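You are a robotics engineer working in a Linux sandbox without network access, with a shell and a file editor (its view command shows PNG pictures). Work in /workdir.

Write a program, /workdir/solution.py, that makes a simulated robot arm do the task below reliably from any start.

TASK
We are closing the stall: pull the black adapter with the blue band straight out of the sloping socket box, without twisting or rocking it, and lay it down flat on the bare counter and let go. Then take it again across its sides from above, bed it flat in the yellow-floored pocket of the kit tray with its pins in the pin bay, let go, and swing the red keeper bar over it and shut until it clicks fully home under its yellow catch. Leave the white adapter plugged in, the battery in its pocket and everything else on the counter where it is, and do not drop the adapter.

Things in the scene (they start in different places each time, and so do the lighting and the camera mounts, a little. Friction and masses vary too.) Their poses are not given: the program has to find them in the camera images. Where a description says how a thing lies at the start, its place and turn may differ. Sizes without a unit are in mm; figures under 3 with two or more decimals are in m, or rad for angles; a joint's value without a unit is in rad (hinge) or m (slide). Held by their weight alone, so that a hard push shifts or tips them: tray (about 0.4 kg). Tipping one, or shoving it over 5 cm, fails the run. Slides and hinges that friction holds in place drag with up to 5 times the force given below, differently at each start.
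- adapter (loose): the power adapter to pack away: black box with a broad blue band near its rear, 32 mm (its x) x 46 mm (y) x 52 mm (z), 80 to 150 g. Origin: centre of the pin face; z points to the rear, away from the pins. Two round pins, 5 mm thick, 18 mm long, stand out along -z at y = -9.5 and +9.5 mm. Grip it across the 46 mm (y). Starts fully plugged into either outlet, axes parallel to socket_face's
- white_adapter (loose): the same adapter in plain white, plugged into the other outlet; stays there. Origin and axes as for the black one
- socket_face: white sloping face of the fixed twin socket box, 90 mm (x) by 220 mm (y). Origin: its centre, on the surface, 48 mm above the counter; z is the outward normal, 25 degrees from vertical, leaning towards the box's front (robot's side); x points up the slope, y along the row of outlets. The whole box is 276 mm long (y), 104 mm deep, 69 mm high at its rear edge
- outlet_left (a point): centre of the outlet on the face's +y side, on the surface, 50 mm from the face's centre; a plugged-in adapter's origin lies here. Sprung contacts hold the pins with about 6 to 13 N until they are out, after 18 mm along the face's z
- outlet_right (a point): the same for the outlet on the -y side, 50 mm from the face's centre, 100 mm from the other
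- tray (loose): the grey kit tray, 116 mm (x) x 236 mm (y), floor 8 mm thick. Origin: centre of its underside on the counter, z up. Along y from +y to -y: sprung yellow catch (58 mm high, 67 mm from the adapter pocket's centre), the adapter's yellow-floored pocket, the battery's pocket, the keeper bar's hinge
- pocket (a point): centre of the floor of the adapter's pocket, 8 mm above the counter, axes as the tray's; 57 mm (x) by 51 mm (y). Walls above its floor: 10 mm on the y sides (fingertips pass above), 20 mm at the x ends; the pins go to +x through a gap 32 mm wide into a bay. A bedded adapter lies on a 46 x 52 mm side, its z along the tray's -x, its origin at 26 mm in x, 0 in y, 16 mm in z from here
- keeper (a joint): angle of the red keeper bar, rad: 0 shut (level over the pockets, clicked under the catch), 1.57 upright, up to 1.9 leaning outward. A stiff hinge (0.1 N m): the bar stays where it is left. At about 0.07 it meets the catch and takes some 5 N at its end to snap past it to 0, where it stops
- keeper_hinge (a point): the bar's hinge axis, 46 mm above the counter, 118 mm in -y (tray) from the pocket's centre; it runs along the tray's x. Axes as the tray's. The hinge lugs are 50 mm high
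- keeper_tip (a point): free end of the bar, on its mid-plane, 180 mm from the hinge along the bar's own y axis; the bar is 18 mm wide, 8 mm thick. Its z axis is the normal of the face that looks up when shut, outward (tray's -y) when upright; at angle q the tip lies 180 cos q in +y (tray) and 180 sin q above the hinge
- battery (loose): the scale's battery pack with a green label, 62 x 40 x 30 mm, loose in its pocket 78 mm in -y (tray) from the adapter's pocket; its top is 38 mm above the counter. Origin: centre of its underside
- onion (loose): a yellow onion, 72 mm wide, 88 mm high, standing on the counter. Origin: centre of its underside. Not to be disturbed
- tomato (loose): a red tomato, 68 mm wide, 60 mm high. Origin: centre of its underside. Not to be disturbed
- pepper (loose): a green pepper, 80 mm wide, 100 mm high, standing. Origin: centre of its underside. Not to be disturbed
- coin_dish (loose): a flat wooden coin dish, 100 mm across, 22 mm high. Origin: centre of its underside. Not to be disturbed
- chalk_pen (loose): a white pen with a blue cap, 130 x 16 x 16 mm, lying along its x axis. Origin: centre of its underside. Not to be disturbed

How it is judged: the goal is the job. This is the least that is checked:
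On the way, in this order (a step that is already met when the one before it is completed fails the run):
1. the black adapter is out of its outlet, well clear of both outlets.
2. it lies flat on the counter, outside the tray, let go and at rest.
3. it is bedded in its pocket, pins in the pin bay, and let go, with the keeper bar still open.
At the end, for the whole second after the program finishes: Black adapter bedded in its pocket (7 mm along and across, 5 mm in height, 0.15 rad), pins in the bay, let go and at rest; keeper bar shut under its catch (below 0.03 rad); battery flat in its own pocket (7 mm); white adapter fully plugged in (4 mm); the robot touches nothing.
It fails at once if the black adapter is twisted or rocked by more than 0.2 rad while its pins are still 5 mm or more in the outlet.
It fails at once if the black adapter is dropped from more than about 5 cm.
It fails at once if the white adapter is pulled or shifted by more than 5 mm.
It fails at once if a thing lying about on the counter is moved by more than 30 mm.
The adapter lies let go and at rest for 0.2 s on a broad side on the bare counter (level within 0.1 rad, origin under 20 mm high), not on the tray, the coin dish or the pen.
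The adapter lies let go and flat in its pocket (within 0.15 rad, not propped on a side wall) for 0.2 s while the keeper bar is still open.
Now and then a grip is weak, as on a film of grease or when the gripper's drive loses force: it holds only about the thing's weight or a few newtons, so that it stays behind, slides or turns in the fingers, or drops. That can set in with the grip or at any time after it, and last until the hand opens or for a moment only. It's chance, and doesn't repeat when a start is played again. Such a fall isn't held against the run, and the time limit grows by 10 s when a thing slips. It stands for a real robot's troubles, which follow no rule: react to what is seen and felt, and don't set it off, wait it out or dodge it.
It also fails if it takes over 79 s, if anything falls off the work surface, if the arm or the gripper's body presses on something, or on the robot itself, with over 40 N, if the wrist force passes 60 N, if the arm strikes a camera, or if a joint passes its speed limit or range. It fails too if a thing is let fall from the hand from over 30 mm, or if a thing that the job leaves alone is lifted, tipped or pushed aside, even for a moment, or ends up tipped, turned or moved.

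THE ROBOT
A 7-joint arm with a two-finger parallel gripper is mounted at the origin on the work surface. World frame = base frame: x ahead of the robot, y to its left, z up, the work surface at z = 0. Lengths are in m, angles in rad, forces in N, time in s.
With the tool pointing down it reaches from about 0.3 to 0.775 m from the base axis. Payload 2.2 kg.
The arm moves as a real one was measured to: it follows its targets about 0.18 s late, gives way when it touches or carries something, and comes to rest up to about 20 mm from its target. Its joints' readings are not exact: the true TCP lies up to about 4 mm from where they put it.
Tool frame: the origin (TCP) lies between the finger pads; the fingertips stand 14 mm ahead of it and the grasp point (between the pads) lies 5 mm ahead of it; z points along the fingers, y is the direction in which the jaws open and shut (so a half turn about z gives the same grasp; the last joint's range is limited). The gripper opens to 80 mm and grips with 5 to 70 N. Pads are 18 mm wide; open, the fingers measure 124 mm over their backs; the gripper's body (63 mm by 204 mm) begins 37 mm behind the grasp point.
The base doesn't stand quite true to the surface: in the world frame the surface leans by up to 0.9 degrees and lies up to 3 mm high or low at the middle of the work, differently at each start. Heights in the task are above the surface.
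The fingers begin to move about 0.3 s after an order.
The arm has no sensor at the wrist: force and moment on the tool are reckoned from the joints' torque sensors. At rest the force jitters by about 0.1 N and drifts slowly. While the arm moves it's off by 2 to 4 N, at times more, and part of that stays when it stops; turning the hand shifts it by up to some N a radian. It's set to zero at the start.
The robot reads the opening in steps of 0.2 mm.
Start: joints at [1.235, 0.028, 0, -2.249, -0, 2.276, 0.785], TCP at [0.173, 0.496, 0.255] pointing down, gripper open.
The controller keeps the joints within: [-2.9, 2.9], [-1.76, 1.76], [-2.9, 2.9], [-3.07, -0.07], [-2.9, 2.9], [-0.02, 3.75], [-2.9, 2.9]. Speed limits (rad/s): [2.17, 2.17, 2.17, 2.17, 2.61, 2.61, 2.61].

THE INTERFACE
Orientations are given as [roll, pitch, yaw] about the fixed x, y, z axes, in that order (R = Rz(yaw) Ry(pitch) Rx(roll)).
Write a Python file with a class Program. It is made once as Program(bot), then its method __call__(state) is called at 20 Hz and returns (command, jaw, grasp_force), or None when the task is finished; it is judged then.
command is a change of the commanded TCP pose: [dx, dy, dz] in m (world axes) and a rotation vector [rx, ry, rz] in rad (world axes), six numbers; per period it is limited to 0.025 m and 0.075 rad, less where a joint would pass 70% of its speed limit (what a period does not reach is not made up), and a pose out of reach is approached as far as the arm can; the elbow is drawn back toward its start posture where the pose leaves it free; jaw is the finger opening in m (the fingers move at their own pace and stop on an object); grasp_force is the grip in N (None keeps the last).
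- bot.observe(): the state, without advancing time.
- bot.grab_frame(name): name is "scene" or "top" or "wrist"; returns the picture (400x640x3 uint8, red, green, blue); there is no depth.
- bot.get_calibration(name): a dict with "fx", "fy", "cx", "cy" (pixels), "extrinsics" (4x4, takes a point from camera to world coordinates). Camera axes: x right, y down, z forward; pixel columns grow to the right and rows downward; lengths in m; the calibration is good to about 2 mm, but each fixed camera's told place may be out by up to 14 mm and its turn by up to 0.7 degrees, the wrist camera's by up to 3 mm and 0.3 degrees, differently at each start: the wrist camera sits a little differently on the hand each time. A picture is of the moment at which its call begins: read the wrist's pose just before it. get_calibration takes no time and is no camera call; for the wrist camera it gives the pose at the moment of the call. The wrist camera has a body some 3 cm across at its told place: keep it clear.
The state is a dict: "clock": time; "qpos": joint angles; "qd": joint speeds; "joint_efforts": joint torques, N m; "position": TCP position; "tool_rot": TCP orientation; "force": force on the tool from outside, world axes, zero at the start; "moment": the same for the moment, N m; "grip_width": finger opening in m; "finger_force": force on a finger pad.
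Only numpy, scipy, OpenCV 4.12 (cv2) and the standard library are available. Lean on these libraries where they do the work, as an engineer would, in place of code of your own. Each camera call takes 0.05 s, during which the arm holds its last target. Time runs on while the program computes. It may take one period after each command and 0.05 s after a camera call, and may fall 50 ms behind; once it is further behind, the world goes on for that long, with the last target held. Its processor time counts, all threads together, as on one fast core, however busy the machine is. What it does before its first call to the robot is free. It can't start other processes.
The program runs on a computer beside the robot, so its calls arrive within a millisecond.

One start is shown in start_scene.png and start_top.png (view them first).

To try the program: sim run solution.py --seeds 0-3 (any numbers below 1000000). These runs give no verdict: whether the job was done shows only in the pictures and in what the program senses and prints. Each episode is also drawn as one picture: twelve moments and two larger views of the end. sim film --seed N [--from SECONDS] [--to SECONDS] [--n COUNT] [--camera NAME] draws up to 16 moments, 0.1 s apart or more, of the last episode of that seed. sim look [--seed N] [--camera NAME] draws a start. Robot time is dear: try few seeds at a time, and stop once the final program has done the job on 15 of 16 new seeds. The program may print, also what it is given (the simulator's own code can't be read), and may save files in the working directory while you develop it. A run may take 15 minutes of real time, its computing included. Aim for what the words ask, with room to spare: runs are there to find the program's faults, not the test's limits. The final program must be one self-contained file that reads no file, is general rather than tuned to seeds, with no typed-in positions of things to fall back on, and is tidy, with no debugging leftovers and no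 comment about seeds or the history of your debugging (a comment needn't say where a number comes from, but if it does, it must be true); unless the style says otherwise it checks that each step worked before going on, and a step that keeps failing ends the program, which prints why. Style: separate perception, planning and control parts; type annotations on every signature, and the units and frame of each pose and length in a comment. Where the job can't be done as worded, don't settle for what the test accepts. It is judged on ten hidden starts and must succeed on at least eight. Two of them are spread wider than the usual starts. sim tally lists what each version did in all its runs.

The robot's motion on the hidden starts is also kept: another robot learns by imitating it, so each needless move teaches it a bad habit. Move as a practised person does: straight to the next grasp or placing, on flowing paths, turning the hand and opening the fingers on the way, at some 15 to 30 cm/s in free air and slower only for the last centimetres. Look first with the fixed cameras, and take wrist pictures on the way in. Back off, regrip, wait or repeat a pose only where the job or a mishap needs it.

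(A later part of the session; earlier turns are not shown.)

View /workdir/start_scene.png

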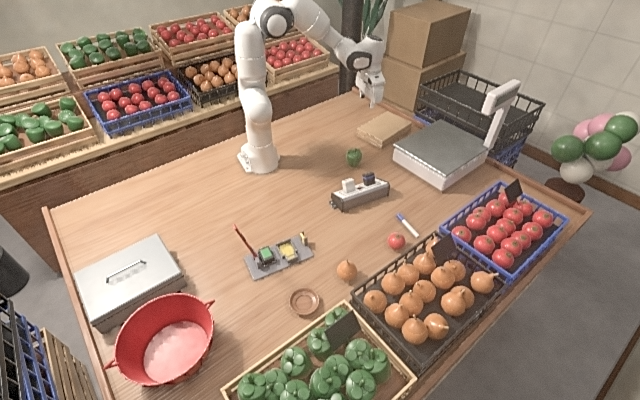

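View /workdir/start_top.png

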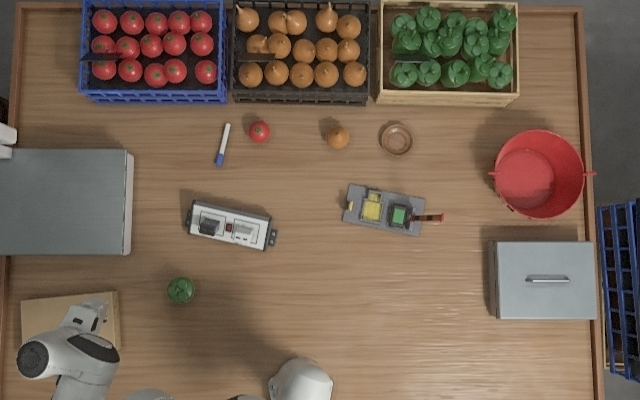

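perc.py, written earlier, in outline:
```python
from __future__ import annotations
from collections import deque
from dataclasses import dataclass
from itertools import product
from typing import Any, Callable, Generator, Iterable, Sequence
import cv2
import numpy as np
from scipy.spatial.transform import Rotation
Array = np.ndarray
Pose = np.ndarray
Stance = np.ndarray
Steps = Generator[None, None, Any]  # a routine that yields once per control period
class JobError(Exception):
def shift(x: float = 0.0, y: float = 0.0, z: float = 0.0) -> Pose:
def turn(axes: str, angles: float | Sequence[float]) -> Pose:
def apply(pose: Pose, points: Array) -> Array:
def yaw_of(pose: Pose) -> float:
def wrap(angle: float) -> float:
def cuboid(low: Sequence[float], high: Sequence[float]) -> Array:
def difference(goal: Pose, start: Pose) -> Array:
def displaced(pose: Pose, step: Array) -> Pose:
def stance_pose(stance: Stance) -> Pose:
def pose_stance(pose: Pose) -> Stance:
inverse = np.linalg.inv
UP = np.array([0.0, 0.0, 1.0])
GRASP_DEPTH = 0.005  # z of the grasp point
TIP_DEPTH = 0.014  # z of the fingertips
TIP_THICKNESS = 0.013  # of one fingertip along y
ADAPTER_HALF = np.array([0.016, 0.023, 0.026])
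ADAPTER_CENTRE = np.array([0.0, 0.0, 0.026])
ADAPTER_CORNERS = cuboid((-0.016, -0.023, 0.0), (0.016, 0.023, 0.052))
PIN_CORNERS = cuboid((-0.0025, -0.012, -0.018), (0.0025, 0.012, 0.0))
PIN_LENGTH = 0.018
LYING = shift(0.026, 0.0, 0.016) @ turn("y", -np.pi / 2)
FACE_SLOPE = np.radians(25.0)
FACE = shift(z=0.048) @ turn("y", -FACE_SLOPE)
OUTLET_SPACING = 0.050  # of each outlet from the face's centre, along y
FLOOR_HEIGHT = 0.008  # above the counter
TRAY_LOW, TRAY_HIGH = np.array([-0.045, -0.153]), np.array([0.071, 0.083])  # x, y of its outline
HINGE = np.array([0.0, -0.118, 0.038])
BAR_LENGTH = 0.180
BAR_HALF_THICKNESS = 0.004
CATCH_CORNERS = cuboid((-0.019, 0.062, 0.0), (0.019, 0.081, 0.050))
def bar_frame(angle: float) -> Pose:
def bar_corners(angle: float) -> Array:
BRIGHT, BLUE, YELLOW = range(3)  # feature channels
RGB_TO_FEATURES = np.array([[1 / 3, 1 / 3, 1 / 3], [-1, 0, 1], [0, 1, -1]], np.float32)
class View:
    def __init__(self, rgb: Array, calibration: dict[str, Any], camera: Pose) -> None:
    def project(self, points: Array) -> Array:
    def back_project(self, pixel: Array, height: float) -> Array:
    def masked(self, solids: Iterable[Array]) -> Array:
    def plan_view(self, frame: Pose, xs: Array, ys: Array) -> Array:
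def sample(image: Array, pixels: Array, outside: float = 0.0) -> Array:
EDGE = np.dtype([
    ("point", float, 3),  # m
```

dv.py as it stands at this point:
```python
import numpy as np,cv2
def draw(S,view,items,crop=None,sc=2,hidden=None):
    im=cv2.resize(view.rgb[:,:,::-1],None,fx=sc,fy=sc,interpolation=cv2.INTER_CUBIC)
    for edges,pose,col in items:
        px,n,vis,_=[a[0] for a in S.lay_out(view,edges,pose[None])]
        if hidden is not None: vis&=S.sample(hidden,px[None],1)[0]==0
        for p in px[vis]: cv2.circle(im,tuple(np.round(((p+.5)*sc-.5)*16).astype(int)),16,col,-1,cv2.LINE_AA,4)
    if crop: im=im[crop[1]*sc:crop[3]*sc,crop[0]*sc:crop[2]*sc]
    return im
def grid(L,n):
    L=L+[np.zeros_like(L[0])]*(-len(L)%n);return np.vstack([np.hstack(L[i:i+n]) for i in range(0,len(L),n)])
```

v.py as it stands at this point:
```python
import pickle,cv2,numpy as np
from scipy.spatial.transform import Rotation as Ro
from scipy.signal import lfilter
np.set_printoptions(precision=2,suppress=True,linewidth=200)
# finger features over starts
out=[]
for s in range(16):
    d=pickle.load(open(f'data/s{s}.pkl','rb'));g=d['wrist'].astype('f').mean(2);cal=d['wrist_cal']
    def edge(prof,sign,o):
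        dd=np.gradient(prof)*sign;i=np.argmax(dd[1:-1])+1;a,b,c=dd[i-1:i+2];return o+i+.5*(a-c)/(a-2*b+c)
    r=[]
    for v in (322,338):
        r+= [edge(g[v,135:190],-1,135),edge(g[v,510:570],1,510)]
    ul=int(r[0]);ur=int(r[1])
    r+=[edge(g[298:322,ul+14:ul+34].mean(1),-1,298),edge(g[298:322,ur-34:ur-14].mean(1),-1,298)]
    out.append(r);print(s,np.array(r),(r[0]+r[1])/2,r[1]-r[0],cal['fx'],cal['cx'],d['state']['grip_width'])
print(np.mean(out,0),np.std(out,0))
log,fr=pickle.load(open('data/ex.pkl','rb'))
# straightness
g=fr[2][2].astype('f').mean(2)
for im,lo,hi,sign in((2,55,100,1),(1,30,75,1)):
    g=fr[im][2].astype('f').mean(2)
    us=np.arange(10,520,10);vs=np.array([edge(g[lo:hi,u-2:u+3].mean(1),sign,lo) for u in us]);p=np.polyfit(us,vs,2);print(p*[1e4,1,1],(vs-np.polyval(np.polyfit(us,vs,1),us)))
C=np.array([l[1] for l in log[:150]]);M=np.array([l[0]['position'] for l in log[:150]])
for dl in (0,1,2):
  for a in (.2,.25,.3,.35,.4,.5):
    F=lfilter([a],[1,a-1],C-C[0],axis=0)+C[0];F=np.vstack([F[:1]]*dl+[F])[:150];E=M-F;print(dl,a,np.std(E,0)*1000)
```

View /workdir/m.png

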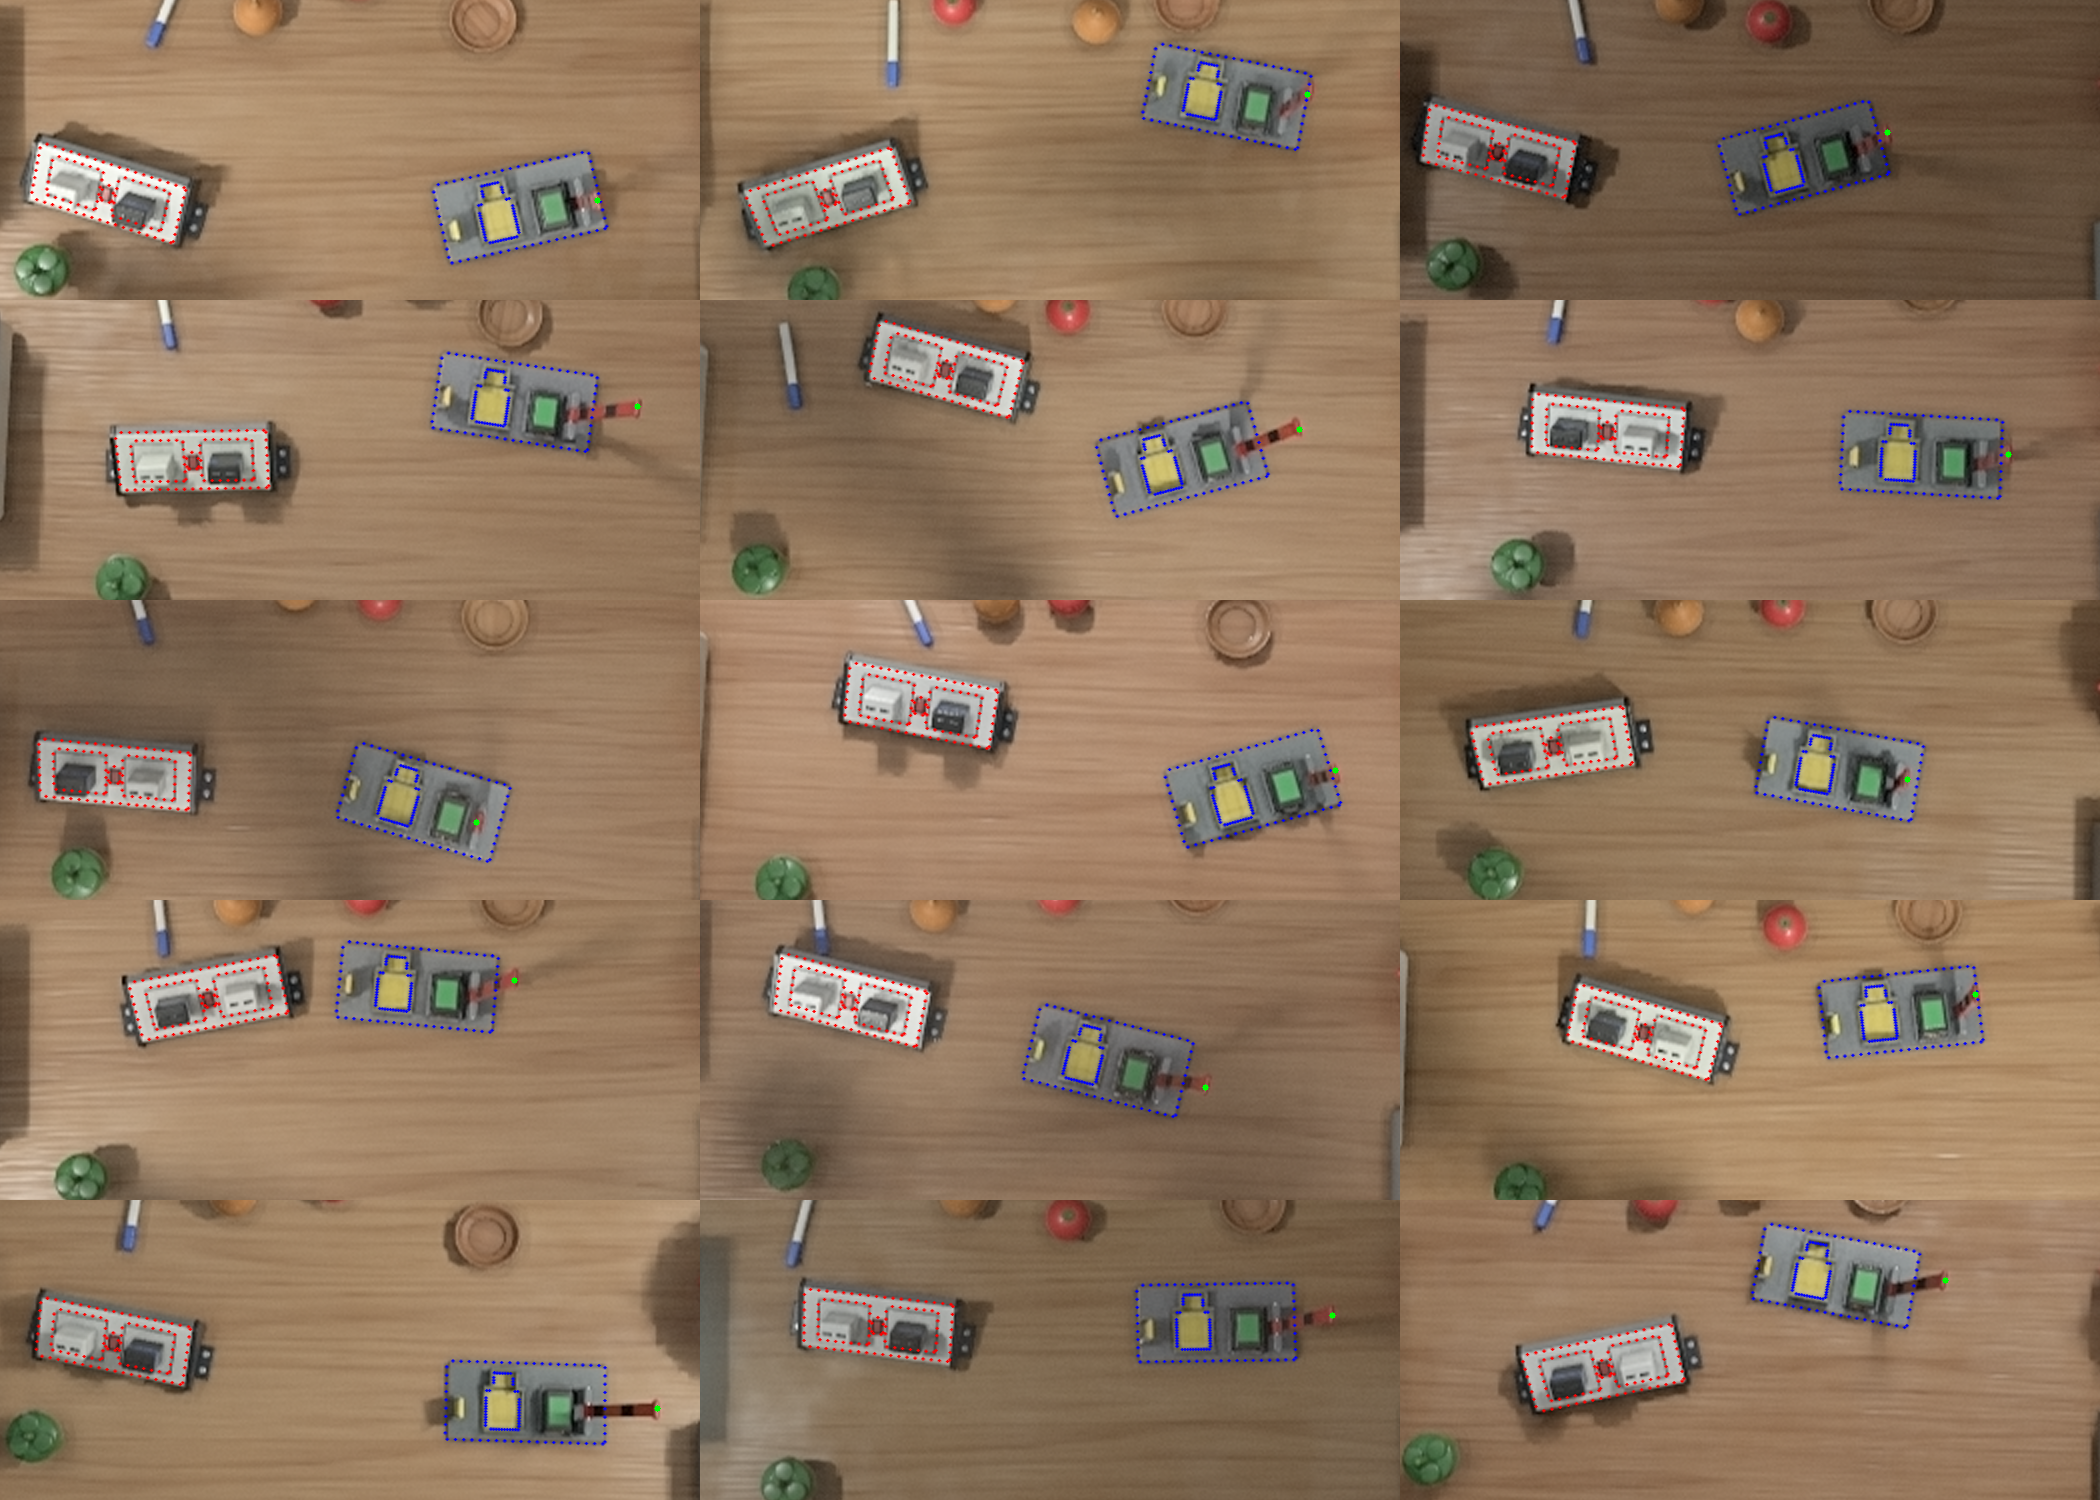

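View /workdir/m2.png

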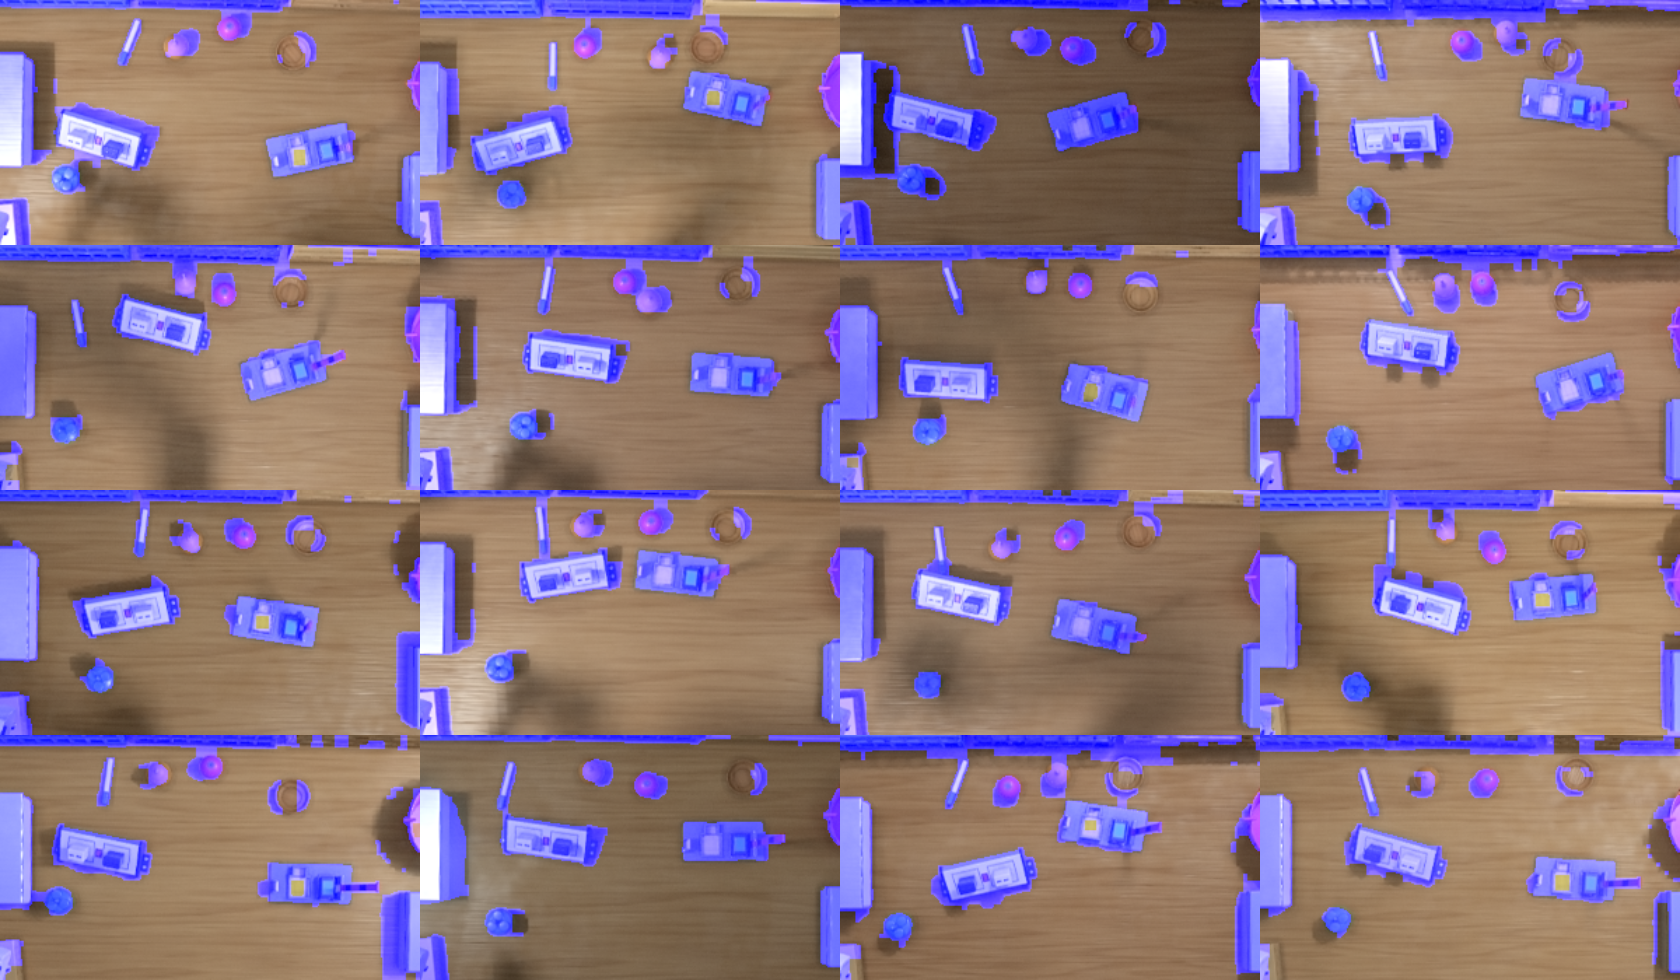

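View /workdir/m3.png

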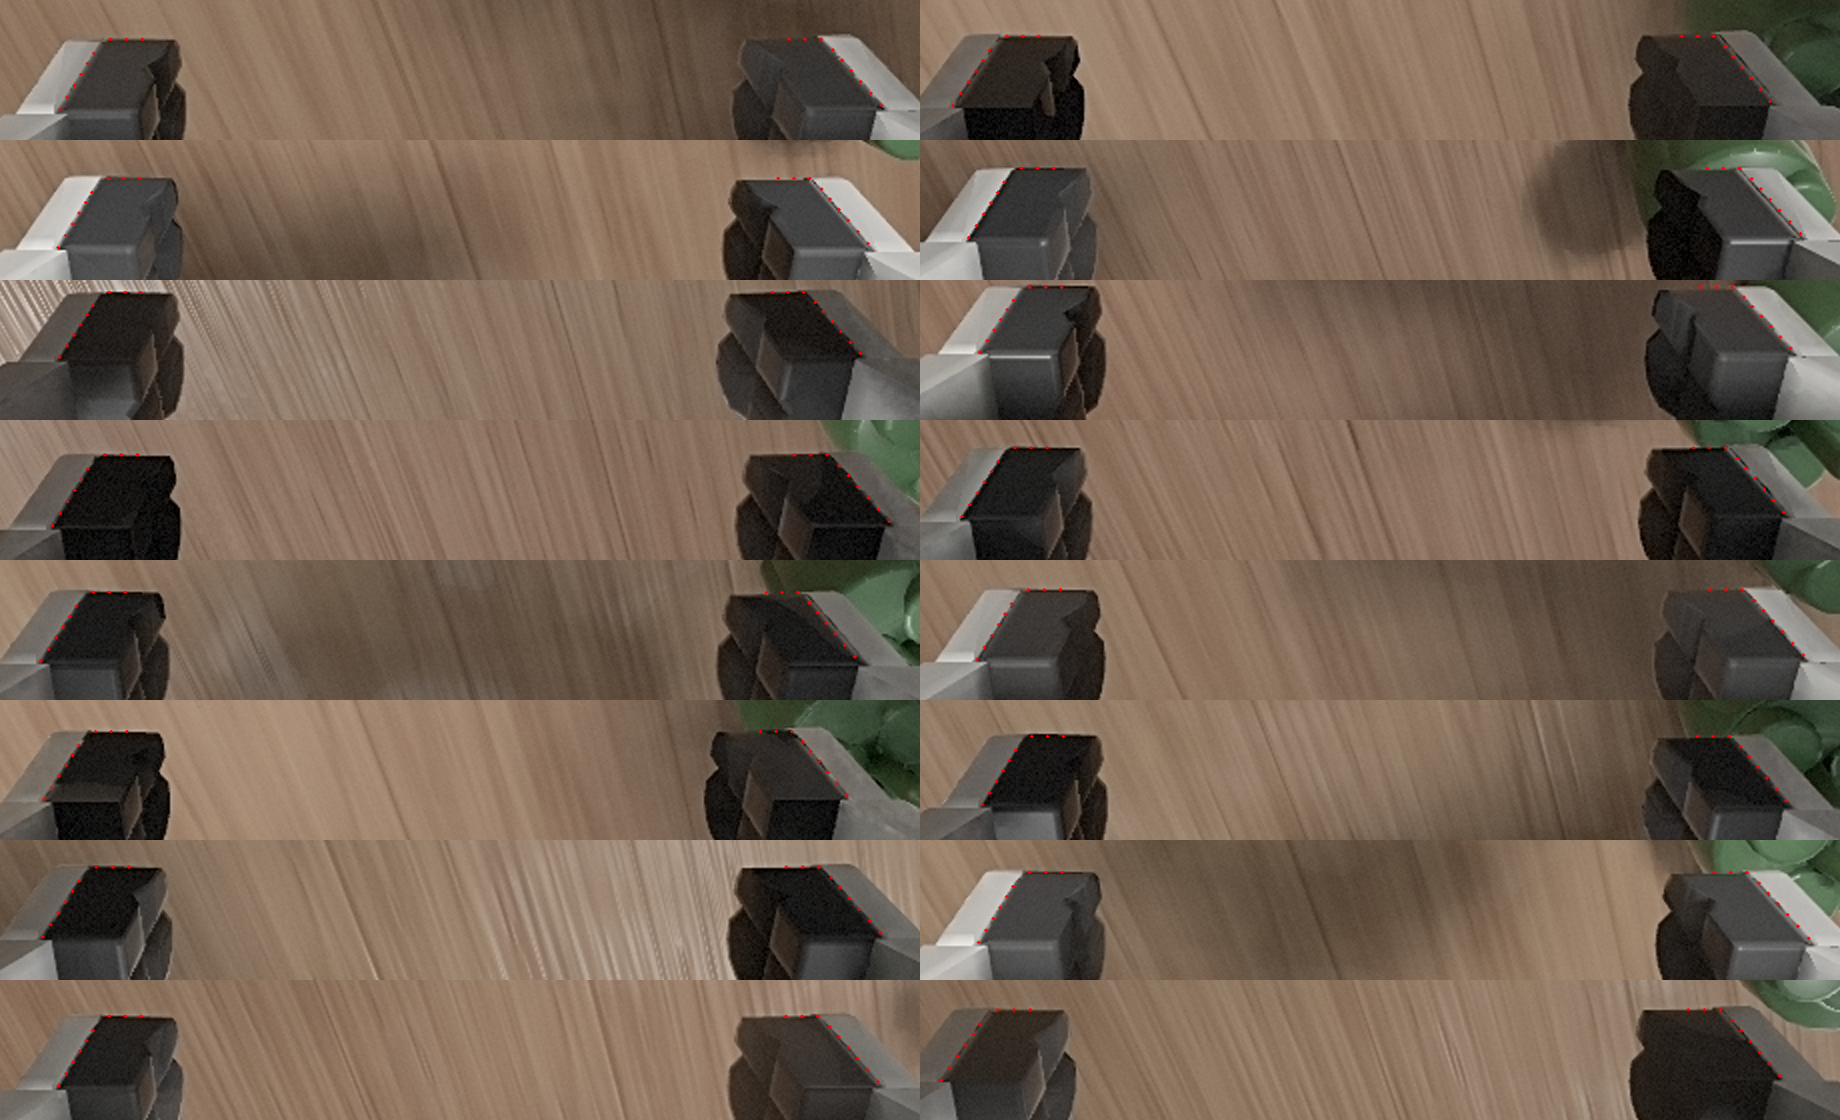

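```bash
cd /workdir; cat > t2.py <<'E'
import pickle,time,perc as S
from perc import *
from dv import *
np.set_printoptions(precision=1,suppress=True,linewidth=200)
log,fr=pickle.load(open('data/ex.pkl','rb'))
def edg(prof,sign,o):
    dd=np.gradient(prof)*sign;i=np.argmax(dd[1:-1])+1;a,b,c=dd[i-1:i+2];return o+i+.5*(a-c)/(a-2*b+c)
for v in (313,322,332,341):
    R=[]
    for i in (7,8,9):
        g=cv2.GaussianBlur(fr[i][2].astype('f').mean(2),(3,3),.6);w=fr[i][1]['grip_width']
        h=(w/2+.0102)*378/(.107-(v-310)*.00048);l=int(353-h);r=int(353+h)
        R.append((w,edg(g[v,l-8:l+9],-1,l-8),edg(g[v,r-8:r+9],1,r-8)))
    R=np.array(R);p=np.polyfit(R[:,0],R[:,2]-R[:,1],1);dep=377.95/p[0]
    st=fr[7][1];tool=shift(*st['position'])@turn('xyz',st['tool_rot']);C=inverse(tool)@fr[7][0]['extrinsics']
    print(v,R[:,1:].ravel(),'depth',dep*1000,'pad',p[1]/p[0]/2*1000,apply(C,np.array([(R[0,1:].mean()-318.58)/377.95,(v-196.5)/377.95,1])*dep)*1000)
cv2.imwrite('m.png',cv2.resize(np.vstack([fr[9][2][290:,200:500,::-1],fr[8][2][290:,200:500,::-1]]),None,fx=4,fy=4,interpolation=cv2.INTER_CUBIC))
E
python3 t2.py
```

View /workdir/m.png

```text
313 [169.7 534.2 232.2 470.9 316.7 386.4] depth 101.89915933093418 pad 9.161106818306244 [7.2 1.4 7.9]
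322 [164.3 542.5 229.1 476.9 316.6 389.2] depth 98.26993859060269 pad 9.202070709343273 [7.2 1.5 4.1]
332 [158.2 551.7 225.5 482.8 316.3 391.8] depth 94.45662863237135 pad 9.17948150716595 [7.3 1.5 0. ]
341 [152.5 558.6 222.3 487.9 316.3 394. ] depth 91.45779043027586 pad 9.152048054731154 [ 7.2  1.4 -3.1]
```

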